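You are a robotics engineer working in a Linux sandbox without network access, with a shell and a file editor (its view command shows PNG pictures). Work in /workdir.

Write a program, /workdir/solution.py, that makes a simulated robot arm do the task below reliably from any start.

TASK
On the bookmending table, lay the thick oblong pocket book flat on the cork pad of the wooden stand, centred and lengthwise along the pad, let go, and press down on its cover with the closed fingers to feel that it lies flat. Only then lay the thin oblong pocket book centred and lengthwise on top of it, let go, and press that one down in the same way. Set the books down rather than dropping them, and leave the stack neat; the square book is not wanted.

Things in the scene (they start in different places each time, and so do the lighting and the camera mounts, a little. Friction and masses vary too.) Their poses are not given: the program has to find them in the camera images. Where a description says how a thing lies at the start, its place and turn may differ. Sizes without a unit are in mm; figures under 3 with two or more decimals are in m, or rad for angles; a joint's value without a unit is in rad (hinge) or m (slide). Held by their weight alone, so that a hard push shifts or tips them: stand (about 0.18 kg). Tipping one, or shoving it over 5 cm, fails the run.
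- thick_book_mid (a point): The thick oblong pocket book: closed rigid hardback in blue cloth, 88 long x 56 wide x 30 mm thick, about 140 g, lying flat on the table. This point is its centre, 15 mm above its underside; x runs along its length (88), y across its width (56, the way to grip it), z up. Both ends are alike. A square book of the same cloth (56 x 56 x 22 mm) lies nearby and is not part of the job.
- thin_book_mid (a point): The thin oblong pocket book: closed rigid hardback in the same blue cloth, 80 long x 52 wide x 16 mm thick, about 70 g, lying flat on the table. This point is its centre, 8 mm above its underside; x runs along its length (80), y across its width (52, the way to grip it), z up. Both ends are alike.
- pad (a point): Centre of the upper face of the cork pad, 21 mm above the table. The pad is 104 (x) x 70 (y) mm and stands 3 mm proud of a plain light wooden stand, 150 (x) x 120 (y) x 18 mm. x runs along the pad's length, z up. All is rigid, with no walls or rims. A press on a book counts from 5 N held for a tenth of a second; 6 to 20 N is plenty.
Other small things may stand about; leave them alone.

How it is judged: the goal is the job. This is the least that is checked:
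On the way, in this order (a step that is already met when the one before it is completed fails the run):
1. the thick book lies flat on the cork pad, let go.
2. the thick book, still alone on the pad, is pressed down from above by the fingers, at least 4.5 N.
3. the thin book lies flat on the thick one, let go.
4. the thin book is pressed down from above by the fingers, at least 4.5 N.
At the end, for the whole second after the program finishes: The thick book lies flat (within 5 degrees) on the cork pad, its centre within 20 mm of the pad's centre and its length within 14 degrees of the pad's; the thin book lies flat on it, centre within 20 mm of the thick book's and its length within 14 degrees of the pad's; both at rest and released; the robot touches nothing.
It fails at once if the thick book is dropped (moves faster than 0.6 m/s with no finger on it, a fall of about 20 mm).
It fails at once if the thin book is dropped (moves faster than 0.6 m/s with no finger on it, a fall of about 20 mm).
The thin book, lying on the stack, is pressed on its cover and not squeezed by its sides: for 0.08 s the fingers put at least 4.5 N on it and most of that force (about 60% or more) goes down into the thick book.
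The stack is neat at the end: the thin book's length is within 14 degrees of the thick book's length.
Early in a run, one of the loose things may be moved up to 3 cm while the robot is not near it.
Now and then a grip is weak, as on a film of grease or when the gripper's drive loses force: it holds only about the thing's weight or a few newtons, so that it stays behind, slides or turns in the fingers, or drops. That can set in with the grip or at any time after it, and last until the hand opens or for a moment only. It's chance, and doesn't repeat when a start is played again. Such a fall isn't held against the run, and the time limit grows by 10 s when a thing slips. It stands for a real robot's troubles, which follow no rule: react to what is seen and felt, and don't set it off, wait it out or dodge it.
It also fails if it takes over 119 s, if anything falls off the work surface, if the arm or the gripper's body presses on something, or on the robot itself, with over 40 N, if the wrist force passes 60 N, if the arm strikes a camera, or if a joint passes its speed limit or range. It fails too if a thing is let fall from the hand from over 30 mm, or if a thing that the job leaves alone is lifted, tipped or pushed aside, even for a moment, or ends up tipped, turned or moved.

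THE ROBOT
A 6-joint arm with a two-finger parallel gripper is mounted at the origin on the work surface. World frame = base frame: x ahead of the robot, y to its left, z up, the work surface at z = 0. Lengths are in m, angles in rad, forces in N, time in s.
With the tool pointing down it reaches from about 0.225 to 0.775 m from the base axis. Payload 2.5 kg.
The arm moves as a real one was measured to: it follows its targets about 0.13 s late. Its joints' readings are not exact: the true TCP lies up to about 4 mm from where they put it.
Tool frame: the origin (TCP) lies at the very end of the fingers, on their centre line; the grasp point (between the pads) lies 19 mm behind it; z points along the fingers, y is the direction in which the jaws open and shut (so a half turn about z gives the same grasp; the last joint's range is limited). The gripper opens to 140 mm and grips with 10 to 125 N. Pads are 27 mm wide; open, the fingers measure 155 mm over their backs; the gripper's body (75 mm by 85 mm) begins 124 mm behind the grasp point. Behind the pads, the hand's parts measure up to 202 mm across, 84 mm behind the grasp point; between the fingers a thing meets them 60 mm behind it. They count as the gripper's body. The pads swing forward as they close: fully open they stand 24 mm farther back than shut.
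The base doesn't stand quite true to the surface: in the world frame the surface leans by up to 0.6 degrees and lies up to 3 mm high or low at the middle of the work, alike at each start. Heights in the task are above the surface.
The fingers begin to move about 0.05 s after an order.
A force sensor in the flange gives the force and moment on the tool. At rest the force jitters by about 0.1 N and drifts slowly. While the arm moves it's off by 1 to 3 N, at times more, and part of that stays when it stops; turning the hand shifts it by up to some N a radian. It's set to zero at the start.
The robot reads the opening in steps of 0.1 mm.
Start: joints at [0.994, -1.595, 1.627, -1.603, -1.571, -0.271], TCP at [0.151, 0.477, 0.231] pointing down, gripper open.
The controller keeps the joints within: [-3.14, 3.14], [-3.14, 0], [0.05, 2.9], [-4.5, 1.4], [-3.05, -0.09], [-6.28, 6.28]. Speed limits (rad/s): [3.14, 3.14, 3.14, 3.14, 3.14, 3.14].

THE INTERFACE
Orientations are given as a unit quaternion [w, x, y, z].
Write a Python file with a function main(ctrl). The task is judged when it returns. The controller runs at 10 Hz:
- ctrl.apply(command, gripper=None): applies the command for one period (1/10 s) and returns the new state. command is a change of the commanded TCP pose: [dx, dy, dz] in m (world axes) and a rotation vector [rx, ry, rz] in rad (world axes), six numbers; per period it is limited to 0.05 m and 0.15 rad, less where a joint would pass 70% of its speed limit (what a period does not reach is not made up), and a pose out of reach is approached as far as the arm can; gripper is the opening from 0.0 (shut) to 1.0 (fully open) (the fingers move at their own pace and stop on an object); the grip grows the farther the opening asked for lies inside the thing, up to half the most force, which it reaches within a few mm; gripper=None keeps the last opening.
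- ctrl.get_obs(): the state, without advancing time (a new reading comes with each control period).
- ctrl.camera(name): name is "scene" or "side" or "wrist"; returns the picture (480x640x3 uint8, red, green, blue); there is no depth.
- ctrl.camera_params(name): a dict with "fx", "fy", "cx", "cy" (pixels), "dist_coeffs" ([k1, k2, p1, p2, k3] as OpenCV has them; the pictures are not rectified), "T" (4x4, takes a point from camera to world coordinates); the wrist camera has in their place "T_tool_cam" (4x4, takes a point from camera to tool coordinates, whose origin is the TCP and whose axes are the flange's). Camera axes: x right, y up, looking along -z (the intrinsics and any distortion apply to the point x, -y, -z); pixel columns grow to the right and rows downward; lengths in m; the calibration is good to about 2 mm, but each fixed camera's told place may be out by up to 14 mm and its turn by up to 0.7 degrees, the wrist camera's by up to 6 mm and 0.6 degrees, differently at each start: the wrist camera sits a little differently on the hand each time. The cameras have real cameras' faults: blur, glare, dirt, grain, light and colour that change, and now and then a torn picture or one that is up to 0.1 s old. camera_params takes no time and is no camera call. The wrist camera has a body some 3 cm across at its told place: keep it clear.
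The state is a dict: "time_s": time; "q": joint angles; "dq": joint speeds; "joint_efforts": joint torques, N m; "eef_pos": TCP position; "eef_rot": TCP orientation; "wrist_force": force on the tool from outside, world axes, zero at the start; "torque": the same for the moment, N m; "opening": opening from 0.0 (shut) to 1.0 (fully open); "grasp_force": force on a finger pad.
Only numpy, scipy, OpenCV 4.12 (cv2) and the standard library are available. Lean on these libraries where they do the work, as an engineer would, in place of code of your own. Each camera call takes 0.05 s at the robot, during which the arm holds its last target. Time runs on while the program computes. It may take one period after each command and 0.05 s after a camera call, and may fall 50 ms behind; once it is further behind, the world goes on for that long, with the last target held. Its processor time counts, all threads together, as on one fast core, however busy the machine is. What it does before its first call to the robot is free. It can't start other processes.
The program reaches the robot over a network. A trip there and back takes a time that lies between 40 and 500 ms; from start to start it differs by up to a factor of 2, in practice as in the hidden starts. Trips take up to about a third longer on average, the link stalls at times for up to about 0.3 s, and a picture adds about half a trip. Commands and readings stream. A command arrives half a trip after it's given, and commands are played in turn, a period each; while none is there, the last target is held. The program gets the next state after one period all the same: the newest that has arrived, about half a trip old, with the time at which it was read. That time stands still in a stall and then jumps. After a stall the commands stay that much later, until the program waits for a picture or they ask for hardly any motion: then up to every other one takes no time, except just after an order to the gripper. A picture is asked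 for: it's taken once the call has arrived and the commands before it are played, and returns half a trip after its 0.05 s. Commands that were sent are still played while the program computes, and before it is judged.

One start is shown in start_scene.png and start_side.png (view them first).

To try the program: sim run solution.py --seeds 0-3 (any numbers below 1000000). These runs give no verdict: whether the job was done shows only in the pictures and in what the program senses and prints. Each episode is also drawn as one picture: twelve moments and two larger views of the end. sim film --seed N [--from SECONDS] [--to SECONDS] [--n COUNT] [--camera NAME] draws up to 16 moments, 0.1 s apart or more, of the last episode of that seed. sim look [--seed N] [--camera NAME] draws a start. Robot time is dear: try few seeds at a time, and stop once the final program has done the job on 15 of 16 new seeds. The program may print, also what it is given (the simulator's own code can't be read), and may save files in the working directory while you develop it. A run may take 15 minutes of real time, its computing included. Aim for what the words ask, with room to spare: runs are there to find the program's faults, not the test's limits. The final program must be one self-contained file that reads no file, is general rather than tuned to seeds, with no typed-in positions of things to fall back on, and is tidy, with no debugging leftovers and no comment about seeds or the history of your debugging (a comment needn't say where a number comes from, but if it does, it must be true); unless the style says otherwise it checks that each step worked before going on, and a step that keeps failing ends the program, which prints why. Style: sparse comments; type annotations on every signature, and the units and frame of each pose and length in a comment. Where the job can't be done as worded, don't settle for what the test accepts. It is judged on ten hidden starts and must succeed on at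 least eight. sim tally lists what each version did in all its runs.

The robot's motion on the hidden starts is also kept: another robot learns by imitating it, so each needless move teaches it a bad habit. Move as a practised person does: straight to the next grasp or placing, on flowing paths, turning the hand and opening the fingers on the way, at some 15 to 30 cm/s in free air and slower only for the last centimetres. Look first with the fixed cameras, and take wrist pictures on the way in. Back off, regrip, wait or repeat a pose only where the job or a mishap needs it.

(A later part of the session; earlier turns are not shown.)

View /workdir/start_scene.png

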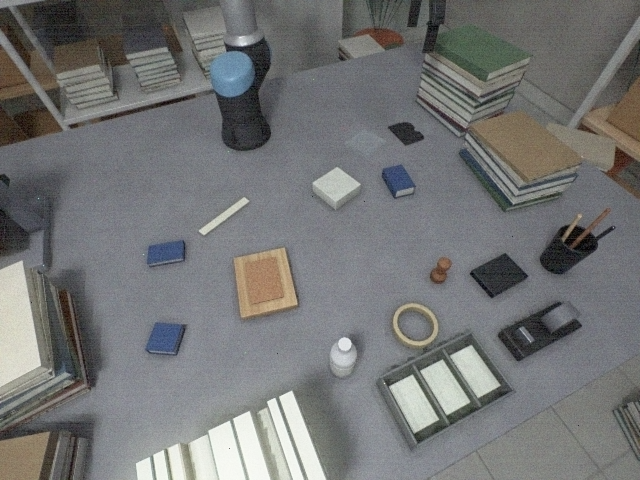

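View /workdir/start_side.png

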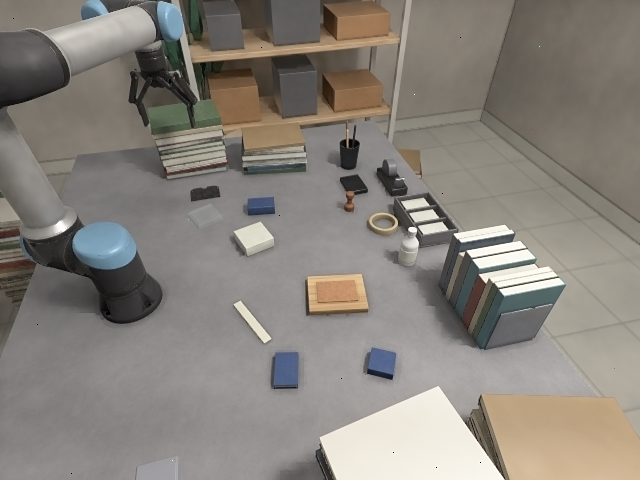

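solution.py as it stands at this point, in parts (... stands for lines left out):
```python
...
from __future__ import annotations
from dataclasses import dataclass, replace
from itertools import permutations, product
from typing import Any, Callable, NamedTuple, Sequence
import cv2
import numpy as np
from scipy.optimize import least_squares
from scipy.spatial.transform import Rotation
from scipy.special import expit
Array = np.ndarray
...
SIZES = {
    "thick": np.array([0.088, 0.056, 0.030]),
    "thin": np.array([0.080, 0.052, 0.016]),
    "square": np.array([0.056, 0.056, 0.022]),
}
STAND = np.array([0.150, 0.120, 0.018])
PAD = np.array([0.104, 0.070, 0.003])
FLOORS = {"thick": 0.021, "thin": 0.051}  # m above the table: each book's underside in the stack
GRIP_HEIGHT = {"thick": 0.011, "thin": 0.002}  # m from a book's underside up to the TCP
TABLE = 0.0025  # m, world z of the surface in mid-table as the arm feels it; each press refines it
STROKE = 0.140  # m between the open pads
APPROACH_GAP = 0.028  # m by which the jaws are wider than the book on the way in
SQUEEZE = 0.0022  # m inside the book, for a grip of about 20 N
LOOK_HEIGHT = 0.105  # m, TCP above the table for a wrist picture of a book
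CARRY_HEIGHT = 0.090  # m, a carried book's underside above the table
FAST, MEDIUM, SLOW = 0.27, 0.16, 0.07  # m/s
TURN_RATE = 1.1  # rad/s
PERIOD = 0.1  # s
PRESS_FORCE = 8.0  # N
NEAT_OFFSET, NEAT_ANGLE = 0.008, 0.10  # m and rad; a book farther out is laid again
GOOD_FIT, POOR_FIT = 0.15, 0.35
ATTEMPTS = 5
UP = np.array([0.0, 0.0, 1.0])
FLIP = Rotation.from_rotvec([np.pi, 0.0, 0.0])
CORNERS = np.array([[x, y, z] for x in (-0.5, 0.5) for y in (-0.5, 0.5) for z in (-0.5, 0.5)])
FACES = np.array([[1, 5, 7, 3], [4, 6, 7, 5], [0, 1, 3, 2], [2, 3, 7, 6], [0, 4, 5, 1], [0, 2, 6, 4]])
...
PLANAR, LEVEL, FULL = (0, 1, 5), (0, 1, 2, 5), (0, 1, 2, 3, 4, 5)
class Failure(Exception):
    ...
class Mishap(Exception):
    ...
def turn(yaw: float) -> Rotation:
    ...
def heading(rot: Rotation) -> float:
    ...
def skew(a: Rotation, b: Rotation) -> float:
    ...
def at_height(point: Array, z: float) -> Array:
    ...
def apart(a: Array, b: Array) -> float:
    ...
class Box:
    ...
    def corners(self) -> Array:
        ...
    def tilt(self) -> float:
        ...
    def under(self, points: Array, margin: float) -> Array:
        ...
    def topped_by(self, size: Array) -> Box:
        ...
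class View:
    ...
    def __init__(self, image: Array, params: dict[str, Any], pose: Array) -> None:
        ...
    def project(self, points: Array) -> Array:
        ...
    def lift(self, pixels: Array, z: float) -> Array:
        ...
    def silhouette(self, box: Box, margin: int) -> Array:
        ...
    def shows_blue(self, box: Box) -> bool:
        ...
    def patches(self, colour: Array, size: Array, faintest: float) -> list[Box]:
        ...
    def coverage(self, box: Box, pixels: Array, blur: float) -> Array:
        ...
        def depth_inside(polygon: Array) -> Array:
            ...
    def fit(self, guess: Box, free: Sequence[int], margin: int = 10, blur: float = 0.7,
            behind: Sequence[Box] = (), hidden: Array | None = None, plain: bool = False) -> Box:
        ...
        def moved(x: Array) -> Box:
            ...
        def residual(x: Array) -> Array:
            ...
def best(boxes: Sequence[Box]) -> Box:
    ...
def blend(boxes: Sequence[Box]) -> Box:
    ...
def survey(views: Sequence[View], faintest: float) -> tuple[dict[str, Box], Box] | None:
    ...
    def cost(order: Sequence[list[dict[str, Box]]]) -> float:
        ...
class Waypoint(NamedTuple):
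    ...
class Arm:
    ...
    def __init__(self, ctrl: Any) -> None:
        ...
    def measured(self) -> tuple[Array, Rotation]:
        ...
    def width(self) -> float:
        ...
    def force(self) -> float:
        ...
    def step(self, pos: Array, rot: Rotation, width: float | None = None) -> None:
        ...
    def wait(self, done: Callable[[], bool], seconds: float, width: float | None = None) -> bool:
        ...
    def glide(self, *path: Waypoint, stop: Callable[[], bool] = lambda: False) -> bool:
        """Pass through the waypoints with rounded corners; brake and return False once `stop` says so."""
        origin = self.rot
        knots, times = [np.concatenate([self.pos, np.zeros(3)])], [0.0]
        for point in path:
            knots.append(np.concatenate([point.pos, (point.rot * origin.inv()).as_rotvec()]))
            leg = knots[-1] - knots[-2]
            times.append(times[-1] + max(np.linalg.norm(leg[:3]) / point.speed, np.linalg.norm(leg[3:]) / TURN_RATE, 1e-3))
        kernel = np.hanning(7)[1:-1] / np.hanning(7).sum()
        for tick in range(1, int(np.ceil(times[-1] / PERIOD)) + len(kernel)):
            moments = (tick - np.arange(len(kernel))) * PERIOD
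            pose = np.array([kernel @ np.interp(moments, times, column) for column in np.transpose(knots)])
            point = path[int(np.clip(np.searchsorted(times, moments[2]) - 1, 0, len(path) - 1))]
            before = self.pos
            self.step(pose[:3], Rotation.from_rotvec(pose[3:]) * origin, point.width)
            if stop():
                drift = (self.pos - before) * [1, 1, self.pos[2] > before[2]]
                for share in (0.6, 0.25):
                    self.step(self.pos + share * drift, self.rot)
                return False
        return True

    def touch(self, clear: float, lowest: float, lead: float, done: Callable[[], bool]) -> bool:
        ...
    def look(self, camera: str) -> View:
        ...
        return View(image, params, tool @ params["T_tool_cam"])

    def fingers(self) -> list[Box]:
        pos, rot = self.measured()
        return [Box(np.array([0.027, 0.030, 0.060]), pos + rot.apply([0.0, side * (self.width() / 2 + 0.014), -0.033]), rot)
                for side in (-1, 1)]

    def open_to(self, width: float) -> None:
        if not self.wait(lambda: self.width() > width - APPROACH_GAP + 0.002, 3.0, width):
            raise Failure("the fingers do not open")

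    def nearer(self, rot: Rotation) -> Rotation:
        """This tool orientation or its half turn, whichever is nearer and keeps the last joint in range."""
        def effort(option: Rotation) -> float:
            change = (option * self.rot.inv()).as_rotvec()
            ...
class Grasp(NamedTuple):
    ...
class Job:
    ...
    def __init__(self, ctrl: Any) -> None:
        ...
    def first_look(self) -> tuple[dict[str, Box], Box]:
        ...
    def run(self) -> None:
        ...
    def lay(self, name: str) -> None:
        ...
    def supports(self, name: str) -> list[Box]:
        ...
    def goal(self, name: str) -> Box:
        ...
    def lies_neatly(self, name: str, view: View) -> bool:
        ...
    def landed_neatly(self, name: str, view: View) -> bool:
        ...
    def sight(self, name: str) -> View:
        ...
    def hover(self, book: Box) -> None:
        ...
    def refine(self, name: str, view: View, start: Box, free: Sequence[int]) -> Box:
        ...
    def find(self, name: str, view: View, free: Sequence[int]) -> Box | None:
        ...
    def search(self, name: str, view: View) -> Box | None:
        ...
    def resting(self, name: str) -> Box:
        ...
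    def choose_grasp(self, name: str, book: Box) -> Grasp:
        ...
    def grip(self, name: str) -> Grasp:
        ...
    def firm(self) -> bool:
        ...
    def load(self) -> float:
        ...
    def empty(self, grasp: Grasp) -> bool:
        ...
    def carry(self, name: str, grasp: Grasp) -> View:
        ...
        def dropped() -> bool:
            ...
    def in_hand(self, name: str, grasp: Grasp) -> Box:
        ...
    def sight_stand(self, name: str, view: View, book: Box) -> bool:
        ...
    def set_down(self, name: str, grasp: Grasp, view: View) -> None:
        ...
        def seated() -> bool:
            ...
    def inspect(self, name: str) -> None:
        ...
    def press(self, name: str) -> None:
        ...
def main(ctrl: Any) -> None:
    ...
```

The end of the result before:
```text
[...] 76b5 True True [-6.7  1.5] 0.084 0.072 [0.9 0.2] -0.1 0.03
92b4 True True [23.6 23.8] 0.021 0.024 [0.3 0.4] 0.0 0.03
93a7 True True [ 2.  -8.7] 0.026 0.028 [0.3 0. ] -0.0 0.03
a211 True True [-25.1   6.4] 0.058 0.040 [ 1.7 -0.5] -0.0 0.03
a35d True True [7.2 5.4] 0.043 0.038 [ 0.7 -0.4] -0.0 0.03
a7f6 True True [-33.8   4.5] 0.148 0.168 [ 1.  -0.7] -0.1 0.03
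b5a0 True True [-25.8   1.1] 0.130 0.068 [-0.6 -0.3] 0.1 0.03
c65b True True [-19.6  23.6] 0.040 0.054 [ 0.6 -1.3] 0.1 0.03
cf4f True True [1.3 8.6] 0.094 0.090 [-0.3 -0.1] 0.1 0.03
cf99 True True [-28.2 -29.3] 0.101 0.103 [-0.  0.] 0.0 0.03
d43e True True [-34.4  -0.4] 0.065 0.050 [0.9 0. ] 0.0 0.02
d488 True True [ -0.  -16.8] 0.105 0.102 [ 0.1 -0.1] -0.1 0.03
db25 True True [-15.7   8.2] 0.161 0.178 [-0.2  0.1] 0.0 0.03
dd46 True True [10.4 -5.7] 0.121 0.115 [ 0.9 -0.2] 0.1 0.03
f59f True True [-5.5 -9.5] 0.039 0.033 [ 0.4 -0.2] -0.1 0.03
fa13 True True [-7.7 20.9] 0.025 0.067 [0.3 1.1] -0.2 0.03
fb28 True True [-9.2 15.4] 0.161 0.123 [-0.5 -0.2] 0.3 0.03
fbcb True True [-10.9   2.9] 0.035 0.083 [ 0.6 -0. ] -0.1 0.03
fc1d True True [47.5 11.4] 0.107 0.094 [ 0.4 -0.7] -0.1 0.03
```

```bash
cd /workdir; cp solution.py dbg.py; sed -i '/DBG/d' solution.py; awk 'length>120{print FILENAME": "FNR}' solution.py; cat -n solution.py
```

```text
solution.py: 297
solution.py: 341
solution.py: 504
solution.py: 632
solution.py: 653
solution.py: 674
solution.py: 679
     1	"""Stack the thick and the thin pocket book on the cork pad and press each one down.
     2	
     3	Lengths are in m, angles in rad, forces in N. Poses are in the world frame unless noted.
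     4	"""
     5	from __future__ import annotations
     6	
     7	from dataclasses import dataclass, replace
     8	from itertools import permutations, product
     9	from typing import Any, Callable, NamedTuple, Sequence
    10	
    11	import cv2
    12	import numpy as np
    13	from scipy.optimize import least_squares
    14	from scipy.spatial.transform import Rotation
    15	from scipy.special import expit
    16	
    17	Array = np.ndarray
    18	
    19	# Length, width and thickness, m, along each thing's own x, y and z.
    20	SIZES = {
    21	    "thick": np.array([0.088, 0.056, 0.030]),
    22	    "thin": np.array([0.080, 0.052, 0.016]),
    23	    "square": np.array([0.056, 0.056, 0.022]),
    24	}
    25	STAND = np.array([0.150, 0.120, 0.018])
    26	PAD = np.array([0.104, 0.070, 0.003])
    27	FLOORS = {"thick": 0.021, "thin": 0.051}  # m above the table: each book's underside in the stack
    28	GRIP_HEIGHT = {"thick": 0.011, "thin": 0.002}  # m from a book's underside up to the TCP
    29	TABLE = 0.0025  # m, world z of the surface in mid-table as the arm feels it; each press refines it
    30	
    31	STROKE = 0.140  # m between the open pads
    32	APPROACH_GAP = 0.028  # m by which the jaws are wider than the book on the way in
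    33	SQUEEZE = 0.0022  # m inside the book, for a grip of about 20 N
    34	LOOK_HEIGHT = 0.105  # m, TCP above the table for a wrist picture of a book
    35	CARRY_HEIGHT = 0.090  # m, a carried book's underside above the table
    36	FAST, MEDIUM, SLOW = 0.27, 0.16, 0.07  # m/s
    37	TURN_RATE = 1.1  # rad/s
    38	PERIOD = 0.1  # s
    39	PRESS_FORCE = 8.0  # N
    40	NEAT_OFFSET, NEAT_ANGLE = 0.008, 0.10  # m and rad; a book farther out is laid again
    41	GOOD_FIT, POOR_FIT = 0.15, 0.35
    42	ATTEMPTS = 5
    43	
    44	UP = np.array([0.0, 0.0, 1.0])
    45	FLIP = Rotation.from_rotvec([np.pi, 0.0, 0.0])
    46	CORNERS = np.array([[x, y, z] for x in (-0.5, 0.5) for y in (-0.5, 0.5) for z in (-0.5, 0.5)])
    47	FACES = np.array([[1, 5, 7, 3], [4, 6, 7, 5], [0, 1, 3, 2], [2, 3, 7, 6], [0, 4, 5, 1], [0, 2, 6, 4]])
    48	# Parts of a pose that a fit may change: world x, y, z, then turns about the box's own x, y, z.
    49	PLANAR, LEVEL, FULL = (0, 1, 5), (0, 1, 2, 5), (0, 1, 2, 3, 4, 5)
    50	
    51	
    52	class Failure(Exception):
    53	    """A step that keeps failing."""
    54	
    55	
    56	class Mishap(Exception):
    57	    """A step that went wrong and can be tried again."""
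    58	
    59	
    60	def turn(yaw: float) -> Rotation:
    61	    return Rotation.from_rotvec(yaw * UP)
    62	
    63	
    64	def heading(rot: Rotation) -> float:
    65	    axis = rot.apply([1.0, 0.0, 0.0])
    66	    return float(np.arctan2(axis[1], axis[0]))
    67	
    68	
    69	def skew(a: Rotation, b: Rotation) -> float:
    70	    """The least turn about the vertical (rad) that lays b's length along a's."""
    71	    return (heading(a) - heading(b) + np.pi / 2) % np.pi - np.pi / 2
    72	
    73	
    74	def at_height(point: Array, z: float) -> Array:
    75	    return np.array([point[0], point[1], z])
    76	
    77	
    78	def apart(a: Array, b: Array) -> float:
    79	    """Horizontal distance, m."""
    80	    return float(np.linalg.norm(a[:2] - b[:2]))
    81	
    82	
    83	@dataclass
    84	class Box:
    85	    size: Array  # m, along its own axes
    86	    pos: Array  # centre, m, world frame
    87	    rot: Rotation  # own axes to world
    88	    misfit: float = 1.0  # share of the picture's contrast that its fit left unexplained
    89	
    90	    def corners(self) -> Array:
    91	        return self.pos + self.rot.apply(CORNERS * self.size)
    92	
    93	    def tilt(self) -> float:
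    94	        """Angle between the cover and the horizontal, rad."""
    95	        return float(np.arccos(min(1.0, abs(self.rot.apply(UP)[2]))))
    96	
    97	    def under(self, points: Array, margin: float) -> Array:
    98	        """Which world points (m) lie over the box's outline, grown by `margin` (m)."""
    99	        local = self.rot.inv().apply(points - self.pos)
   100	        return np.all(np.abs(local[..., :2]) < self.size[:2] / 2 + margin, axis=-1)
   101	
   102	    def topped_by(self, size: Array) -> Box:
   103	        """A box of this size (m) lying centred and lengthwise on this one."""
   104	        return Box(size, self.pos + UP * (self.size[2] + size[2]) / 2, self.rot)
   105	
   106	
   107	class View:
   108	    """A white-balanced picture and its camera; `pose` takes camera to world coordinates (m)."""
   109	
   110	    def __init__(self, image: Array, params: dict[str, Any], pose: Array) -> None:
   111	        self.matrix = np.array([[params["fx"], 0, params["cx"]], [0, params["fy"], params["cy"]], [0, 0, 1]])
   112	        self.distortion = np.asarray(params["dist_coeffs"], float)
   113	        self.origin = pose[:3, 3]
   114	        self.axes = pose[:3, :3] * [1, -1, -1]
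   115	        rgb = cv2.GaussianBlur(image, (0, 0), 0.7).astype(np.float32)
   116	        grey = rgb[4::8, 4::8].reshape(-1, 3) + 1
   117	        grey = grey[(grey.sum(1) > np.percentile(grey.sum(1), 35)) & (grey.max(1) < 250)]
   118	        if len(grey):
   119	            rgb /= np.median(grey / grey.mean(1, keepdims=True), axis=0)
   120	        red, green, blue = cv2.split(rgb)
   121	        self.light = (red + green + blue) / 3
   122	        self.chroma = blue - (red + green) / 2
   123	        level = cv2.blur(self.light, (3, 3)) + 12
   124	        self.blue = cv2.GaussianBlur(np.minimum(blue - red, 1.6 * (blue - green)), (0, 0), 1.0) / level
   125	        self.wood = cv2.GaussianBlur(red - blue, (0, 0), 1.0) / level
   126	
   127	    def project(self, points: Array) -> Array:
   128	        """World points (m) to pixels."""
   129	        local = (points - self.origin) @ self.axes
   130	        return cv2.projectPoints(local, np.zeros(3), np.zeros(3), self.matrix, self.distortion)[0][:, 0]
   131	
   132	    def lift(self, pixels: Array, z: float) -> Array:
   133	        """Pixels to world points (m) on the level plane at height z."""
   134	        flat = cv2.undistortPoints(pixels.reshape(-1, 1, 2).astype(float), self.matrix, self.distortion)[:, 0]
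   135	        rays = np.column_stack([flat, np.ones(len(flat))]) @ self.axes.T
   136	        return self.origin + rays * ((z - self.origin[2]) / np.minimum(rays[:, 2:], -1e-3))
   137	
   138	    def silhouette(self, box: Box, margin: int) -> Array:
   139	        """Mask of the box, grown by `margin` pixels."""
   140	        mask = np.zeros(self.light.shape, np.uint8)
   141	        hull = cv2.convexHull(np.clip(self.project(box.corners()), -9999, 9999).round().astype(np.int32))
   142	        cv2.fillConvexPoly(mask, hull, 1)
   143	        cv2.polylines(mask, [hull], True, 1, 2 * margin)
   144	        return mask > 0
   145	
   146	    def shows_blue(self, box: Box) -> bool:
   147	        inside = self.blue[self.silhouette(box, 1)]
   148	        return inside.size > 0 and np.percentile(inside, 70) > 0.05
   149	
   150	    def patches(self, colour: Array, size: Array, faintest: float) -> list[Box]:
   151	        """Rough boxes on the table for the patches of a colour that are within reach and about this size (m)."""
   152	        found: list[Box] = []
   153	        for threshold in (0.16, 0.35, *np.arange(0.12, faintest, -0.03)):
   154	            mask = cv2.morphologyEx((colour > threshold).astype(np.uint8), cv2.MORPH_OPEN, np.ones((5, 5), np.uint8))
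   155	            for contour in cv2.findContours(mask, cv2.RETR_EXTERNAL, cv2.CHAIN_APPROX_SIMPLE)[0]:
   156	                outline = self.lift(contour, size[2])[:, :2].astype(np.float32)
   157	                centre, (a, b), angle = cv2.minAreaRect(outline)
   158	                pos = np.array([*centre, size[2] / 2])
   159	                sized = 0.35 < cv2.contourArea(outline) / (size[0] * size[1]) < 2.8 and min(a, b) > 0.5 * size[1]
   160	                reachable = pos[0] > 0 and 0.18 < np.hypot(*centre) < 0.82
   161	                if sized and reachable and all(apart(pos, box.pos) > 0.015 for box in found):
   162	                    found.append(Box(size, pos, turn(np.radians(angle) + (np.pi / 2 if b > a else 0.0))))
   163	        return found
   164	
   165	    def coverage(self, box: Box, pixels: Array, blur: float) -> Array:
   166	        """How much of each pixel (row) each of the box's visible faces (column) covers."""
   167	        def depth_inside(polygon: Array) -> Array:
   168	            along = np.roll(polygon, -1, 0) - polygon
   169	            inward = along[:, ::-1] * [-1, 1] / (np.linalg.norm(along, axis=1, keepdims=True) + 1e-9)
   170	            return (inward @ pixels.T - (inward * polygon).sum(1)[:, None]).min(0)
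   171	
   172	        corners = self.project(box.corners())
   173	        visible = [face for face in corners[FACES[:, ::-1]] if cv2.contourArea(face.astype(np.float32), True) > 0]
   174	        faces = expit(np.array([depth_inside(face) for face in visible]) / blur)
   175	        rim = corners[cv2.convexHull(corners.astype(np.float32), returnPoints=False)[:, 0]]
   176	        return (faces / (faces.sum(0) + 1e-9) * expit(depth_inside(rim) / blur)).T
   177	
   178	    def fit(self, guess: Box, free: Sequence[int], margin: int = 10, blur: float = 0.7,
   179	            behind: Sequence[Box] = (), hidden: Array | None = None, plain: bool = False) -> Box:
   180	        """Move the box until its faces, each evenly shaded, best explain the pixels within `margin` of it.
   181	
   182	        A `plain` box has one colour all over, which lets it find its way from farther off.
   183	        """
   184	        region = self.silhouette(guess, margin)
   185	        points = np.argwhere(region if hidden is None else region & ~hidden)
   186	        if len(points) < 200:
   187	            return replace(guess, misfit=1.0)
   188	        rows, cols = np.random.default_rng(0).permutation(points)[:3000].T
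   189	        pixels = np.column_stack([cols, rows]).astype(float)
   190	        data = np.column_stack([self.chroma[rows, cols], 0.2 * self.light[rows, cols]])
   191	        contrast = np.linalg.norm(data - data.mean(0)) + 1e-6
   192	        slopes = (pixels - pixels.mean(0)) / 50
   193	        ground = np.column_stack([np.ones(len(rows)), slopes])
   194	        for other in behind:
   195	            cover = self.coverage(other, pixels, blur).sum(1, keepdims=True)
   196	            ground = np.hstack([cover, ground * (1 - cover)])
   197	        start = np.full(len(free), 100.0)  # away from zero, as the solver's steps are relative
   198	
   199	        def moved(x: Array) -> Box:
   200	            step = np.zeros(6)
   201	            step[list(free)] = x - start
   202	            return Box(guess.size, guess.pos + step[:3] * 1e-3, guess.rot * Rotation.from_rotvec(step[3:] * 0.02))
   203	
   204	        def residual(x: Array) -> Array:
   205	            cover = self.coverage(moved(x), pixels, blur)
   206	            whole = cover.sum(1, keepdims=True)
   207	            basis = np.hstack(([whole] if plain else [cover, slopes * whole]) + [ground * (1 - whole)])
   208	            colours = np.linalg.solve(basis.T @ basis + 0.05 * np.eye(basis.shape[1]), basis.T @ data)
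   209	            return (basis @ colours - data).ravel() / contrast
   210	
   211	        result = least_squares(residual, start, bounds=(start - 60, start + 60), diff_step=1e-3,
   212	                               xtol=2e-4, ftol=1e-3, max_nfev=15)
   213	        return replace(moved(result.x), misfit=2 * result.cost)
   214	
   215	
   216	def best(boxes: Sequence[Box]) -> Box:
   217	    return min(boxes, key=lambda box: box.misfit)
   218	
   219	
   220	def blend(boxes: Sequence[Box]) -> Box:
   221	    """The mean of the sightings that agree with the best one."""
   222	    first = best(boxes)
   223	    close = [box.pos for box in boxes if apart(box.pos, first.pos) < 0.05 and box.misfit < POOR_FIT]
   224	    return replace(first, pos=np.mean(close or [first.pos], axis=0))
   225	
   226	
   227	def survey(views: Sequence[View], faintest: float) -> tuple[dict[str, Box], Box] | None:
   228	    """The three books and the stand as the fixed cameras see them."""
   229	    places: list[list[dict[str, Box]]] = []
   230	    for view in views:
   231	        for patch in view.patches(view.blue, SIZES["thin"], faintest):
   232	            fits = {name: view.fit(Box(size, at_height(patch.pos, size[2] / 2), patch.rot), PLANAR)
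   233	                    for name, size in SIZES.items()}
   234	            if best(list(fits.values())).misfit > POOR_FIT:
   235	                continue
   236	            same = next((place for place in places if apart(place[0]["thin"].pos, fits["thin"].pos) < 0.05), None)
   237	            if same is None:
   238	                places.append([fits])
   239	            else:
   240	                same.append(fits)
   241	    stands = [view.fit(patch, PLANAR) for view in views for patch in view.patches(view.wood, STAND, faintest)]
   242	    if len(places) < len(SIZES) or not stands or best(stands).misfit > POOR_FIT:
   243	        return None
   244	
   245	    def cost(order: Sequence[list[dict[str, Box]]]) -> float:
   246	        return sum(np.log(fits[name].misfit / 0.5) for name, place in zip(SIZES, order) for fits in place)
   247	
   248	    order = min(permutations(places, len(SIZES)), key=cost)
   249	    return {name: blend([fits[name] for fits in place]) for name, place in zip(SIZES, order)}, blend(stands)
   250	
   251	
   252	class Waypoint(NamedTuple):
   253	    pos: Array  # TCP, m, world frame
   254	    rot: Rotation  # tool axes to world
   255	    speed: float  # m/s on the way there
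   256	    width: float | None = None  # m, jaw opening ordered on the way there
   257	
   258	
   259	class Arm:
   260	    """Smooth motion, touch and pictures. `pos` (m) and `rot` are the commanded TCP pose, world frame."""
   261	
   262	    def __init__(self, ctrl: Any) -> None:
   263	        self.ctrl = ctrl
   264	        self.obs = ctrl.get_obs()
   265	        self.pos, self.rot = self.measured()
   266	
   267	    def measured(self) -> tuple[Array, Rotation]:
   268	        return np.array(self.obs["eef_pos"]), Rotation.from_quat(self.obs["eef_rot"], scalar_first=True)
   269	
   270	    def width(self) -> float:
   271	        return self.obs["opening"] * STROKE
   272	
   273	    def force(self) -> float:
   274	        """Upward force on the tool, N."""
   275	        return float(self.obs["wrist_force"][2])
   276	
   277	    def step(self, pos: Array, rot: Rotation, width: float | None = None) -> None:
< truncated lines 285-471 >
...s()], axis=0)
   465	        return view.fit(view.fit(start, free, 16, 1.3, behind, hidden), free, 10, 0.7, behind, hidden)
   466	
   467	    def find(self, name: str, view: View, free: Sequence[int]) -> Box | None:
   468	        """The book among the blue patches near its last place that are not another book."""
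   469	        last, blue = self.books[name], view.blue
   470	        others = [box for key, box in self.books.items() if key != name]
   471	        if name == "thin":
   472	            blue = blue * ~view.silhouette(self.books["thick"], 3)
   473	        starts = [patch for patch in view.patches(blue, last.size, 0.05)
   474	                  if apart(patch.pos, last.pos) < (0.3 if self.astray else 0.08)]
   475	        if not starts and not self.stand.under(last.pos, 0.0):
   476	            starts = [Box(last.size, at_height(last.pos, last.size[2] / 2), turn(heading(last.rot)))]
   477	        fits = [self.refine(name, view, start, free) for start in starts
   478	                if all(apart(start.pos, other.pos) > 0.04 for other in others)]
   479	        fits = [box for box in fits if box.misfit < (POOR_FIT if apart(box.pos, last.pos) < 0.08 else GOOD_FIT)
   480	                and view.shows_blue(box) and (-0.009 < box.pos[2] < 0.1 or not self.astray)]
   481	        return best(fits) if fits else None
   482	
   483	    def search(self, name: str, view: View) -> Box | None:
   484	        """The book after a mishap: on the table, leaning on something, or on the stack."""
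   485	        last, goal, support = self.books[name], self.goal(name), self.supports(name)[-1]
   486	        seen = self.find(name, view, LEVEL)
   487	        if seen is None:
   488	            distant = [self.find(name, self.arm.look(camera), PLANAR) for camera in ("scene", "side")]
   489	            distant = [box for box in distant if box and not self.stand.under(box.pos, 0.02)]
   490	            if distant:
   491	                self.books[name] = best(distant)
   492	                return None
   493	            if not self.stand.under(last.pos, 0.02):
   494	                return None
   495	        if seen is None or support.under(seen.pos, 0.0):
   496	            starts = [replace(box, pos=at_height(box.pos, goal.pos[2])) for box in ([seen] if seen else [goal, last])]
   497	            starts = [replace(box, rot=turn(heading(box.rot) + yaw)) for box in starts for yaw in (0.0, 0.4, -0.4)]
   498	            flat = best([self.refine(name, view, start, PLANAR) for start in starts])
   499	            return flat if flat.misfit < POOR_FIT and view.shows_blue(flat) else None
   500	        props = [self.stand] + [box for key, box in self.books.items() if key != name]
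   501	        if not any(prop.under(seen.corners(), 0.004).any() for prop in props):
   502	            return seen
   503	        leans = ([0.3, 0.0, 0.0], [-0.3, 0.0, 0.0], [0.0, 0.25, 0.0], [0.0, -0.25, 0.0])
   504	        leaning = best([self.refine(name, view, replace(seen, rot=seen.rot * Rotation.from_rotvec(lean)), FULL) for lean in leans])
   505	        grounded = leaning.corners()[:, 2].min() > self.table_seen - 0.008
   506	        return leaning if grounded and leaning.tilt() > 0.14 and leaning.misfit < 0.9 * seen.misfit else seen
   507	
   508	    def resting(self, name: str) -> Box:
   509	        """The book at the height at which the arm will meet it."""
   510	        book = self.books[name]
   511	        floor = book.pos[2] - book.size[2] / 2 - self.table_seen
   512	        if book.tilt() < 0.05:
   513	            levels = [0.0] + ([FLOORS["thick"], FLOORS[name]] if self.stand.under(book.pos, 0.0) else [])
   514	            level = min(levels, key=lambda z: abs(z - floor))
   515	            floor = level if abs(level - floor) < 0.012 else floor
   516	        return replace(book, pos=at_height(book.pos, self.table + floor + book.size[2] / 2))
   517	
   518	    def choose_grasp(self, name: str, book: Box) -> Grasp:
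   519	        """The plainest grasp whose open fingertips clear the table, the stand and the other books."""
   520	        obstacles = [(self.stand, STAND[2]), (self.stand.topped_by(PAD), FLOORS["thick"])]
   521	        obstacles += [(box, FLOORS["thin"] if (key, name) == ("thick", "thin") else box.size[2])
   522	                      for key, box in self.books.items() if key != name]
   523	        options = []
   524	        for raised, across, shift in product((0.0, 0.004), (1, 0), (0.0, 0.012, -0.012)):
   525	            rot = book.rot.inv() * self.arm.nearer(book.rot * turn(np.pi / 2 * (1 - across)) * FLIP)
   526	            offset = UP * (GRIP_HEIGHT[name] + raised - book.size[2] / 2) + rot.apply([shift, 0.0, 0.0])
   527	            half = book.size[across] / 2
   528	            tips = [[x, side * y, -back] for x in (-0.014, 0.014) for side in (-1, 1)
   529	                    for y, back in ((half + 0.004, 0.002), (half + APPROACH_GAP / 2 + 0.009, 0.005))]
   530	            tips = book.pos + book.rot.apply(offset + rot.apply(tips))
   531	            ground = np.max([box.under(tips, 0.003) * top for box, top in obstacles], axis=0)
   532	            clearance = np.min(tips[:, 2] - self.table - ground)
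   533	            options.append((min(clearance, 0.002), Grasp(offset, rot, book.size[across])))
   534	        clearance, grasp = max(options, key=lambda option: option[0])
   535	        if clearance < -0.002:
   536	            raise Mishap("lies where the fingers have no room")
   537	        return grasp
   538	
   539	    def grip(self, name: str) -> Grasp:
   540	        arm, book = self.arm, self.resting(name)
   541	        if book.tilt() > 0.8:
   542	            raise Mishap("stands on edge")
   543	        grasp = self.choose_grasp(name, book)
   544	        target, rot, normal = book.pos + book.rot.apply(grasp.offset), book.rot * grasp.rot, book.rot.apply(UP)
   545	        gap, self.unloaded = grasp.width + APPROACH_GAP, arm.force()
   546	        if not arm.glide(Waypoint(target + normal * (book.size[2] + 0.012), rot, MEDIUM, gap),
   547	                         Waypoint(target + normal * 0.012, rot, SLOW if self.astray else MEDIUM),
   548	                         Waypoint(target, rot, SLOW), stop=lambda: self.load() > 10):
   549	            raise Mishap("could not be reached")
   550	        for _ in range(2):
   551	            arm.wait(lambda: arm.width() < grasp.width + 0.0005, 2.5, grasp.width - SQUEEZE)
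   552	            if self.firm() or arm.wait(self.firm, 0.5):
   553	                return grasp
   554	            missed = self.empty(grasp)
   555	            arm.open_to(gap)
   556	            if missed:
   557	                break
   558	        raise Mishap("was not gripped firmly")
   559	
   560	    def firm(self) -> bool:
   561	        return self.arm.obs["grasp_force"] > 7
   562	
   563	    def load(self) -> float:
   564	        """How hard the hand presses down, N."""
   565	        return self.arm.force() - self.unloaded
   566	
   567	    def empty(self, grasp: Grasp) -> bool:
   568	        """Whether the jaws have closed to the ordered opening. A fingertip that presses down also reads as a grip."""
   569	        closed = self.arm.width() < grasp.width - SQUEEZE + 0.0004
   570	        return closed and (self.arm.obs["grasp_force"] < 0.3 or self.load() > 4)
   571	
   572	    def carry(self, name: str, grasp: Grasp) -> View:
   573	        """Bring the book to just above its place, so low that it cannot drop clear of the fingers, and look."""
   574	        arm, goal = self.arm, self.goal(name)
   575	        rot = arm.nearer(goal.rot * grasp.rot)
   576	        tool = goal.pos - rot.apply(grasp.rot.inv().apply(-grasp.offset))
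   577	        high = self.table + CARRY_HEIGHT + goal.size[2] / 2 + grasp.offset[2]
   578	        low = self.table + FLOORS[name] + goal.size[2] - 0.004
   579	        path = [Waypoint(at_height(arm.pos, high), arm.rot, 0.8 * FAST), Waypoint(at_height(tool, high), rot, FAST),
   580	                Waypoint(at_height(tool, low), rot, MEDIUM)]
   581	        if apart(arm.pos, tool) < 0.03 and self.books[name].tilt() < 0.05:
   582	            path[:2] = [Waypoint(at_height(arm.pos, low + 0.005), arm.rot, MEDIUM)]
   583	
   584	        firmest, self.slid = 0.0, False
   585	
   586	        def dropped() -> bool:
   587	            nonlocal firmest
   588	            firmest = max(firmest, arm.obs["grasp_force"])
   589	            self.slid |= arm.obs["grasp_force"] < firmest - 1.2
   590	            if not self.empty(grasp):
   591	                pos, now = arm.measured()
   592	                self.books[name] = Box(goal.size, pos, now * grasp.rot.inv())
   593	            return self.empty(grasp)
   594	
   595	        if not arm.glide(*path, stop=dropped):
   596	            raise Mishap("slipped out of the fingers")
   597	        for _ in range(3):
   598	            view = arm.look("wrist")
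   599	            if dropped():
   600	                raise Mishap("slipped out of the fingers")
   601	            if self.load() > 5:
   602	                self.slid = True
   603	                arm.glide(Waypoint(arm.pos + UP * 0.008, arm.rot, SLOW))
   604	            elif self.sight_stand(name, view, self.in_hand(name, grasp)):
   605	                break
   606	        return view
   607	
   608	    def in_hand(self, name: str, grasp: Grasp) -> Box:
   609	        """Where the wrist camera should see the book if it has not moved in the fingers."""
   610	        pos, rot = self.arm.measured()
   611	        rot = rot * grasp.rot.inv()
   612	        return Box(SIZES[name], pos - rot.apply(grasp.offset) + UP * (self.table_seen - self.table), rot)
   613	
   614	    def sight_stand(self, name: str, view: View, book: Box) -> bool:
   615	        """Measure the stand by the part that shows beyond the fingers and around the books."""
   616	        pos, rot = self.arm.measured()
   617	        hidden = cv2.dilate((view.blue > 0.3).astype(np.uint8), np.ones((7, 7), np.uint8)) > 0
   618	        hidden |= view.silhouette(book, 10)
   619	        hidden[int(view.project((pos + rot.apply([0.024, 0.0, 0.0]))[None])[0, 1]):] = True
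   620	        last = replace(self.stand, pos=at_height(self.stand.pos, self.table_seen + STAND[2] / 2))
   621	        votes = np.pad(np.where(hidden, 0.0, np.tanh((view.wood - 0.12) / 0.05)), 70).astype(np.float32)
   622	        overlap = cv2.matchTemplate(votes, view.silhouette(last, 1).astype(np.float32), cv2.TM_CCORR)
   623	        shift = np.array(cv2.minMaxLoc(overlap)[3]) - 70
   624	        seen = replace(last, pos=view.lift(view.project(last.pos[None]) + shift, last.pos[2])[0])
   625	        seen = view.fit(seen, PLANAR, 25, 1.5, hidden=hidden, plain=True)
   626	        hidden |= view.silhouette(seen.topped_by(PAD), 2)
   627	        seen = view.fit(seen, PLANAR, hidden=hidden, plain=True)
   628	        if seen.misfit > POOR_FIT or np.median(view.wood[view.silhouette(seen, 1) & ~hidden]) < 0.05:
   629	            return False
   630	        if name == "thin":
   631	            thick, change = self.books["thick"], seen.rot * self.stand.rot.inv()
   632	            self.books["thick"] = replace(thick, pos=seen.pos + change.apply(thick.pos - self.stand.pos), rot=change * thick.rot)
   633	        self.stand = seen
   634	        return True
   635	
   636	    def set_down(self, name: str, grasp: Grasp, view: View) -> None:
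   637	        arm, goal, expected = self.arm, self.goal(name), self.in_hand(name, grasp)
   638	        behind = self.supports(name) + arm.fingers()
   639	        held = view.fit(view.fit(expected, LEVEL, 16, 1.5, behind), LEVEL, 6, behind=behind)
   640	        if held.misfit > 1.5 * POOR_FIT or apart(held.pos, expected.pos) > 0.025:
   641	            held, self.slid = expected, True
   642	        rot, place = turn(skew(goal.rot, held.rot)) * arm.rot, arm.pos + goal.pos - held.pos
   643	        contact = self.table + FLOORS[name] + goal.size[2] / 2 + grasp.offset[2]
   644	        sunk = max(0.0, expected.pos[2] - held.pos[2] - 0.003)
   645	        clear = arm.pos[2] if self.slid else min(arm.pos[2], contact + 0.004 + sunk)
   646	        rest = arm.force()
   647	
   648	        def seated() -> bool:
   649	            # A book that has tipped in the fingers touches early with one end and is pushed level.
   650	            early = arm.measured()[0][2] > contact + 0.005
   651	            return arm.force() > rest + (13 if early else 3.5) or self.empty(grasp)
   652	
   653	        arm.glide(Waypoint(at_height(place, clear), rot, SLOW), stop=lambda: arm.force() > rest + 20 or self.empty(grasp))
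   654	        arm.touch(clear, contact - 0.005, 0.0016, seated)
   655	        arm.step(at_height(arm.pos, arm.measured()[0][2]), arm.rot)
   656	        arm.open_to(grasp.width + APPROACH_GAP)
   657	        self.books[name] = goal
   658	
   659	    def inspect(self, name: str) -> None:
   660	        """Lift the open fingers just clear of the book and check how it lies."""
   661	        arm = self.arm
   662	        arm.glide(Waypoint(at_height(arm.pos, self.table + FLOORS[name] + SIZES[name][2] + 0.014), arm.rot, MEDIUM))
   663	        view = arm.look("wrist")
   664	        if not (self.sight_stand(name, view, self.goal(name)) and self.lies_neatly(name, view)):
   665	            raise Mishap("is not seen to lie neatly")
   666	
   667	    def press(self, name: str) -> None:
   668	        """Press the middle of the cover with the closed fingers and feel that it is as low as a flat book's."""
   669	        arm, book = self.arm, self.books[name]
   670	        cover = self.table + FLOORS[name] + book.size[2]
   671	        clear = cover + (0.003 if name == "thick" else 0.0015)
   672	        rest = arm.force()
   673	        arm.glide(Waypoint(at_height(book.pos, cover + 0.013), arm.rot, MEDIUM, 0.0),
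   674	                  Waypoint(at_height(book.pos, clear), arm.rot, SLOW / 2), stop=lambda: arm.force() > rest + PRESS_FORCE)
   675	        if not arm.touch(clear, cover - 0.008, 0.0013, lambda: arm.force() > rest + PRESS_FORCE):
   676	            raise Mishap("was not felt under the fingers")
   677	        height, since = arm.measured()[0][2], arm.obs["time_s"]
   678	        held = arm.wait(lambda: arm.obs["time_s"] > since + 0.2 and arm.force() > rest + PRESS_FORCE - 1, 2.0)
   679	        print(f"Pressed the {name} book with {arm.force() - rest:.0f} N, its cover {(height - cover) * 1e3:+.1f} mm from the expected height.")
   680	        if not held or abs(height - cover) > (0.005 if name == "thick" else 0.003):
   681	            raise Mishap("does not feel flat")
   682	        self.table += height - cover
   683	
   684	
   685	def main(ctrl: Any) -> None:
   686	    cv2.setNumThreads(1)
   687	    try:
   688	        Job(ctrl).run()
   689	    except Failure as failure:
   690	        print(f"Stopped: {failure}.")
```

```bash
cd /workdir; python3 - <<'E'
s=open('solution.py').read()
def rep(a,b):
    global s
    assert s.count(a)==1,a
    s=s.replace(a,b)
rep('''        """Whether the jaws have closed to the ordered opening. A fingertip that presses down also reads as a grip."""
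        closed = self.arm.width() < grasp.width - SQUEEZE + 0.0004
        return closed and (self.arm.obs["grasp_force"] < 0.3 or self.load() > 4)
''','''        return self.arm.obs["grasp_force"] < 0.3 and self.arm.width() < grasp.width - SQUEEZE + 0.0005
''')
rep('tool = goal.pos - rot.apply(grasp.rot.inv().apply(-grasp.offset))','tool = goal.pos + (rot * grasp.rot.inv()).apply(grasp.offset)')
rep('''MEDIUM)]

        firmest''','''MEDIUM)]
        firmest''')
rep('''            if self.load() > 5:
''','''            if self.load() > 5:  # the book hangs low, or it has fallen and a fingertip stands on it
''')
rep('''        leaning = best([self.refine(name, view, replace(seen, rot=seen.rot * Rotation.from_rotvec(lean)), FULL) for lean in leans])
''','''        starts = [replace(seen, rot=seen.rot * Rotation.from_rotvec(lean)) for lean in leans]
        leaning = best([self.refine(name, view, start, FULL) for start in starts])
''')
rep('''            self.books["thick"] = replace(thick, pos=seen.pos + change.apply(thick.pos - self.stand.pos), rot=change * thick.rot)
''','''            self.books["thick"] = Box(thick.size, seen.pos + change.apply(thick.pos - self.stand.pos), change * thick.rot)
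'''.replace('self.books["thick"] = Box(thick.size, seen.pos + change.apply(thick.pos - self.stand.pos), change * thick.rot)','centre = seen.pos + change.apply(thick.pos - self.stand.pos)\n            self.books["thick"] = Box(thick.size, centre, change * thick.rot)'))
rep('''rot, SLOW), stop=lambda: arm.force() > rest + 20''','''rot, SLOW),
                  stop=lambda: arm.force() > rest + 20''')
rep('''        rest = arm.force()
        arm.glide(Waypoint(at_height(book.pos, cover + 0.013)''','''        rest = arm.force()

        def pressing() -> bool:
            return arm.force() > rest + PRESS_FORCE

        arm.glide(Waypoint(at_height(book.pos, cover + 0.013)''')
rep('SLOW / 2), stop=lambda: arm.force() > rest + PRESS_FORCE)','SLOW / 2), stop=pressing)')
rep('0.0013, lambda: arm.force() > rest + PRESS_FORCE)','0.0013, pressing)')
rep('since + 0.2 and arm.force() > rest + PRESS_FORCE - 1, 2.0)','since + 0.2 and pressing(), 2.0)')
rep('''N, its cover {(height''','''N, "
              f"its cover {(height''')
rep('''            times.append(times[-1] + max(np.linalg.norm(leg[:3]) / point.speed, np.linalg.norm(leg[3:]) / TURN_RATE, 1e-3))
''','''            duration = max(np.linalg.norm(leg[:3]) / point.speed, np.linalg.norm(leg[3:]) / TURN_RATE, 1e-3)
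            times.append(times[-1] + duration)
''')
rep('''        return [Box(np.array([0.027, 0.030, 0.060]), pos + rot.apply([0.0, side * (self.width() / 2 + 0.014), -0.033]), rot)
                for side in (-1, 1)]
''','''        centres = [[0.0, side * (self.width() / 2 + 0.014), -0.033] for side in (-1, 1)]  # m, tool frame
        return [Box(FINGER, pos + rot.apply(centre), rot) for centre in centres]
''')
rep('FLOORS = {','FINGER = np.array([0.027, 0.030, 0.060])  # a fingertip with its joint, in the tool\'s axes\nFLOORS = {')
rep('def heading(rot: Rotation) -> float:\n','def heading(rot: Rotation) -> float:\n    """Direction of the x axis about the world\'s vertical, rad."""\n')
rep('''            tips = [[x,''','''            # Corners of the fingertips, nearly shut and open: m, tool frame, then world frame.
            tips = [[x,''')
rep('''    def corners(self) -> Array:
''','''    def corners(self) -> Array:
        """World points, m."""
''')
rep('''    def measured(self) -> tuple[Array, Rotation]:
''','''    def measured(self) -> tuple[Array, Rotation]:
        """The TCP pose (m, world frame) in the newest reading."""
''')
rep('''    def width(self) -> float:
''','''    def width(self) -> float:
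        """Jaw opening, m."""
''')
rep('''width: float | None = None) -> None:
        command''','''width: float | None = None) -> None:
        """One period towards this TCP pose (m, world frame) and jaw opening (m)."""
        command''')
rep('''    def open_to(self, width: float) -> None:
''','''    def open_to(self, width: float) -> None:
        """Order this opening (m) and wait until the jaws are off the book."""
''')
rep('GOOD_FIT, POOR_FIT = 0.15, 0.35','GOOD_FIT, POOR_FIT = 0.15, 0.35  # limits on Box.misfit')
rep('''        votes = np.pad''','''        # The shift, up to 70 pixels, at which its outline covers the most wood and the least table.
        votes = np.pad''')
open('solution.py','w').write(s)
E
awk 'length>120{print FILENAME": "FNR}' solution.py; sed -n 280,475p solution.py
```

```bash
cd /workdir; sim run solution.py --seeds 100-107 | cut -c1-170 | grep -v printed
```

```text
        return float(self.obs["wrist_force"][2])

    def step(self, pos: Array, rot: Rotation, width: float | None = None) -> None:
        """One period towards this TCP pose (m, world frame) and jaw opening (m)."""
        command = np.concatenate([pos - self.pos, (rot * self.rot.inv()).as_rotvec()])
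        self.obs = self.ctrl.apply(command, None if width is None else width / STROKE)
        self.pos, self.rot = np.array(pos), rot

    def wait(self, done: Callable[[], bool], seconds: float, width: float | None = None) -> bool:
        """Hold the pose until `done`, for at most this long."""
        for _ in range(round(seconds / PERIOD)):
            self.step(self.pos, self.rot, width)
            if done():
                return True
        return False

    def glide(self, *path: Waypoint, stop: Callable[[], bool] = lambda: False) -> bool:
        """Pass through the waypoints with rounded corners; brake and return False once `stop` says so."""
        origin = self.rot
        knots, times = [np.concatenate([self.pos, np.zeros(3)])], [0.0]
        for point in path:
            knots.append(np.concatenate([point.pos, (point.rot * origin.inv()).as_rotvec()]))
            leg = knots[-1] - knots[-2]
            duration = max(np.linalg.norm(leg[:3]) / point.speed, np.linalg.norm(leg[3:]) / TURN_RATE, 1e-3)
            times.append(times[-1] + duration)
        kernel = np.hanning(7)[1:-1] / np.hanning(7).sum()
        for tick in range(1, int(np.ceil(times[-1] / PERIOD)) + len(kernel)):
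            moments = (tick - np.arange(len(kernel))) * PERIOD
            pose = np.array([kernel @ np.interp(moments, times, column) for column in np.transpose(knots)])
            point = path[int(np.clip(np.searchsorted(times, moments[2]) - 1, 0, len(path) - 1))]
            before = self.pos
            self.step(pose[:3], Rotation.from_rotvec(pose[3:]) * origin, point.width)
            if stop():
                drift = (self.pos - before) * [1, 1, self.pos[2] > before[2]]
                for share in (0.6, 0.25):
                    self.step(self.pos + share * drift, self.rot)
                return False
        return True

    def touch(self, clear: float, lowest: float, lead: float, done: Callable[[], bool]) -> bool:
        """Creep down from the height `clear` (m) until `done`, at most to `lowest`.

        The command stays within `lead` (m) of the measured height, which bounds the force
        (about 12 N per mm) however late the readings are.
        """
        for _ in range(120):
            if done():
                return True
            height = self.measured()[0][2]
            if height < lowest:
                break
            z = max(self.pos[2] - 0.0005, min(height, clear) - lead)
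            self.step(at_height(self.pos, z), self.rot)
        return False

    def look(self, camera: str) -> View:
        if camera == "wrist":
            self.wait(lambda: False, 0.3)  # the arm lags its targets
        image, params = self.ctrl.camera(camera), self.ctrl.camera_params(camera)
        self.obs = self.ctrl.get_obs()
        if camera != "wrist":
            return View(image, params, np.asarray(params["T"]))
        tool = np.eye(4)
        tool[:3, 3], tool[:3, :3] = self.measured()[0], self.measured()[1].as_matrix()
        return View(image, params, tool @ params["T_tool_cam"])

    def fingers(self) -> list[Box]:
        pos, rot = self.measured()
        centres = [[0.0, side * (self.width() / 2 + 0.014), -0.033] for side in (-1, 1)]  # m, tool frame
        return [Box(FINGER, pos + rot.apply(centre), rot) for centre in centres]

    def open_to(self, width: float) -> None:
        """Order this opening (m) and wait until the jaws are off the book."""
        if not self.wait(lambda: self.width() > width - APPROACH_GAP + 0.002, 3.0, width):
            raise Failure("the fingers do not open")

    def nearer(self, rot: Rotation) -> Rotation:
        """This tool orientation or its half turn, whichever is nearer and keeps the last joint in range."""
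        def effort(option: Rotation) -> float:
            change = (option * self.rot.inv()).as_rotvec()
            return float(np.linalg.norm(change)) + 10 * (abs(self.obs["q"][5] - change[2]) > 4.8)

        return min((rot, rot * turn(np.pi)), key=effort)


class Grasp(NamedTuple):
    offset: Array  # TCP, m, book frame
    rot: Rotation  # tool axes to book axes
    width: float  # m of book between the jaws


class Job:
    """The steps of the job. Boxes are held as the cameras see them; heights to move to come from `table`."""

    def __init__(self, ctrl: Any) -> None:
        self.arm = Arm(ctrl)
        self.books, self.stand = self.first_look()
        self.table = TABLE  # m, world z of the surface as the arm feels it
        self.table_seen = TABLE  # m, world z of the surface as the wrist camera sees it
        self.astray = False  # whether the current book may lie anywhere, or not flat
        self.slid = False  # whether the grip has sagged since the book was lifted
        self.unloaded = 0.0  # N, the upward force reading of the free hand

    def first_look(self) -> tuple[dict[str, Box], Box]:
        for faintest in (0.11, 0.08, 0.05, 0.05):
            found = survey([self.arm.look("scene"), self.arm.look("side")], faintest)
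            if found:
                return found
        raise Failure("the fixed cameras do not show the books and the stand")

    def run(self) -> None:
        self.lay("thick")
        self.lay("thin")
        self.arm.glide(Waypoint(self.arm.pos + UP * 0.06, self.arm.rot, MEDIUM))

    def lay(self, name: str) -> None:
        self.astray = False
        for _ in range(ATTEMPTS):
            try:
                view = self.sight(name)
                if not (self.astray and self.landed_neatly(name, view)):
                    grasp = self.grip(name)
                    self.set_down(name, grasp, self.carry(name, grasp))
                    self.inspect(name)
                self.press(name)
                return
            except Mishap as mishap:
                print(f"The {name} book {mishap}.")
                self.astray = True
        raise Failure(f"the {name} book could not be laid in {ATTEMPTS} attempts")

    def supports(self, name: str) -> list[Box]:
        """What lies under this book in the finished stack, from the bottom up."""
        return [self.stand, self.stand.topped_by(PAD)] + ([self.books["thick"]] if name == "thin" else [])

    def goal(self, name: str) -> Box:
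        return self.supports(name)[-1].topped_by(SIZES[name])

    def lies_neatly(self, name: str, view: View) -> bool:
        """Whether a wrist picture from just above shows the book centred and lengthwise in its place."""
        goal, behind = self.goal(name), self.supports(name) + self.arm.fingers()
        seen = view.fit(view.fit(goal, PLANAR, 16, 1.3, behind), PLANAR, 6, behind=behind)
        offset, angle = apart(seen.pos, goal.pos), abs(skew(seen.rot, goal.rot))
        if seen.misfit > POOR_FIT or not view.shows_blue(seen):
            return False
        print(f"The {name} book lies {offset * 1e3:.1f} mm and {np.degrees(angle):.1f} degrees from its place.")
        if offset > NEAT_OFFSET or angle > NEAT_ANGLE:
            return False
        self.books[name] = seen
        return True

    def landed_neatly(self, name: str, view: View) -> bool:
        """After a mishap, measure the stand again if it is in view and see whether the book can stay as it is."""
        book, ahead = self.books[name], self.arm.rot.inv().apply(self.stand.pos - self.arm.pos)[0]
        if apart(book.pos, self.stand.pos) > 0.16 or ahead < -0.03 or not self.sight_stand(name, view, book):
            return False
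        goal = self.goal(name)
        return book.tilt() < 0.05 and np.linalg.norm(book.pos - goal.pos) < 0.015 and self.lies_neatly(name, view)

    def sight(self, name: str) -> View:
        """Move over the book and measure it with the wrist camera."""
        arm = self.arm
        for _ in range(ATTEMPTS):
            self.hover(self.books[name])
            view = arm.look("wrist")
            seen = self.search(name, view) if self.astray else self.find(name, view, LEVEL)
            if seen is None:
                self.astray = True
            elif name == "thick" and not self.astray and seen.pos[2] < -0.009:
                print("That is the thin book; going to the other one.")
                self.books["thick"], self.books["thin"] = self.books["thin"], self.books["thick"]
                for key, box in self.books.items():
                    box.size = SIZES[key]
                    box.pos = at_height(box.pos, box.size[2] / 2)
            else:
                self.books[name] = seen
                if name == "thick" and not self.astray:
                    self.table_seen = seen.pos[2] - seen.size[2] / 2
                if apart(seen.pos, arm.pos) < 0.06:
                    return view
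        raise Failure(f"the {name} book cannot be found lying on a cover")

    def hover(self, book: Box) -> None:
        arm = self.arm
        above, rot = at_height(book.pos, LOOK_HEIGHT), arm.nearer(turn(heading(book.rot)) * FLIP)
        path = [Waypoint(above, rot, FAST, book.size[1] + APPROACH_GAP)]
        if arm.pos[2] < CARRY_HEIGHT:
            path.insert(0, Waypoint(at_height(arm.pos, LOOK_HEIGHT), arm.rot, MEDIUM))
        arm.glide(*path)

    def refine(self, name: str, view: View, start: Box, free: Sequence[int]) -> Box:
        behind = self.supports(name) if self.stand.under(start.pos, 0.07) else []
        hidden = np.any([view.silhouette(finger, 4) for finger in self.arm.fingers()], axis=0)
        return view.fit(view.fit(start, free, 16, 1.3, behind, hidden), free, 10, 0.7, behind, hidden)

    def find(self, name: str, view: View, free: Sequence[int]) -> Box | None:
```

```text
seed 100: ran (32.51 s, 0.76 s of it while the program computed)
  peaks (forces smoothed over 0.04 s; joint_speed as a share of its limit): {'wrist_N': 21.27, 'joint_speed': 0.4}
    The thick book lies 0.9 mm and 0.4 degrees from its place.
    Pressed the thick book with 18 N, its cover -0.5 mm from the expected height.
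    The thin book lies 1.9 mm and 0.2 degrees from its place.
    Pressed the thin book with 18 N, its cover +0.1 mm from the expected height.
seed 101: ran (34.2 s, 0.72 s of it while the program computed)
  peaks (forces smoothed over 0.04 s; joint_speed as a share of its limit): {'wrist_N': 14.38, 'joint_speed': 0.49}
    The thick book lies 1.0 mm and 0.3 degrees from its place.
    Pressed the thick book with 15 N, its cover +0.7 mm from the expected height.
    The thin book lies 2.2 mm and 0.1 degrees from its place.
    Pressed the thin book with 13 N, its cover +0.1 mm from the expected height.
seed 102: ran (35.18 s, 0.66 s of it while the program computed)
  peaks (forces smoothed over 0.04 s; joint_speed as a share of its limit): {'wrist_N': 30.81, 'joint_speed': 0.36}
    The thick book lies 2.3 mm and 0.0 degrees from its place.
    Pressed the thick book with 14 N, its cover +0.3 mm from the expected height.
    The thin book slipped out of the fingers.
    The thin book lies 1.4 mm and 0.8 degrees from its place.
    Pressed the thin book with 13 N, its cover +0.1 mm from the expected height.
seed 103: ran (34.34 s, 0.81 s of it while the program computed)
  peaks (forces smoothed over 0.04 s; joint_speed as a share of its limit): {'wrist_N': 15.9, 'joint_speed': 0.35}
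    The thick book lies 1.9 mm and 0.2 degrees from its place.
    Pressed the thick book with 13 N, its cover -0.2 mm from the expected height.
    The thin book lies 2.7 mm and 0.1 degrees from its place.
    Pressed the thin book with 15 N, its cover +0.0 mm from the expected height.
seed 104: ran (30.89 s, 0.66 s of it while the program computed)
  peaks (forces smoothed over 0.04 s; joint_speed as a share of its limit): {'wrist_N': 17.03, 'joint_speed': 0.45}
    The thick book lies 0.7 mm and 0.2 degrees from its place.
    Pressed the thick book with 15 N, its cover +0.4 mm from the expected height.
    The thin book lies 1.1 mm and 0.0 degrees from its place.
    Pressed the thin book with 14 N, its cover +0.1 mm from the expected height.
seed 105: ran (33.08 s, 0.68 s of it while the program computed)
  peaks (forces smoothed over 0.04 s; joint_speed as a share of its limit): {'wrist_N': 17.2, 'joint_speed': 0.42}
    The thick book lies 0.6 mm and 0.6 degrees from its place.
    Pressed the thick book with 15 N, its cover -0.2 mm from the expected height.
    The thin book lies 1.8 mm and 0.5 degrees from its place.
    Pressed the thin book with 13 N, its cover -0.0 mm from the expected height.
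seed 106: ran (31.11 s, 0.5 s of it while the program computed)
  peaks (forces smoothed over 0.04 s; joint_speed as a share of its limit): {'wrist_N': 12.66, 'joint_speed': 0.44}
    The thick book lies 0.3 mm and 0.2 degrees from its place.
    Pressed the thick book with 13 N, its cover +1.2 mm from the expected height.
    The thin book lies 2.2 mm and 0.1 degrees from its place.
    Pressed the thin book with 12 N, its cover +0.1 mm from the expected height.
seed 107: ran (36.27 s, 0.76 s of it while the program computed)
  peaks (forces smoothed over 0.04 s; joint_speed as a share of its limit): {'wrist_N': 16.73, 'joint_speed': 0.41}
    The thick book lies 0.6 mm and 0.4 degrees from its place.
    Pressed the thick book with 15 N, its cover +0.3 mm from the expected height.
    The thin book slipped out of the fingers.
    The thin book lies 0.3 mm and 0.6 degrees from its place.
    Pressed the thin book with 14 N, its cover +0.0 mm from the expected height.
seed 100 drawn, picture: /workdir/pics/film_56_100.png
seed 101 drawn, picture: /workdir/pics/film_56_101.png
seed 102 drawn, picture: /workdir/pics/film_56_102.png
seed 103 drawn, picture: /workdir/pics/film_56_103.png
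seed 104 drawn, picture: /workdir/pics/film_56_104.png
seed 105 drawn, picture: /workdir/pics/film_56_105.png
seed 106 drawn, picture: /workdir/pics/film_56_106.png
seed 107 drawn, picture: /workdir/pics/film_56_107.png
8 run
```

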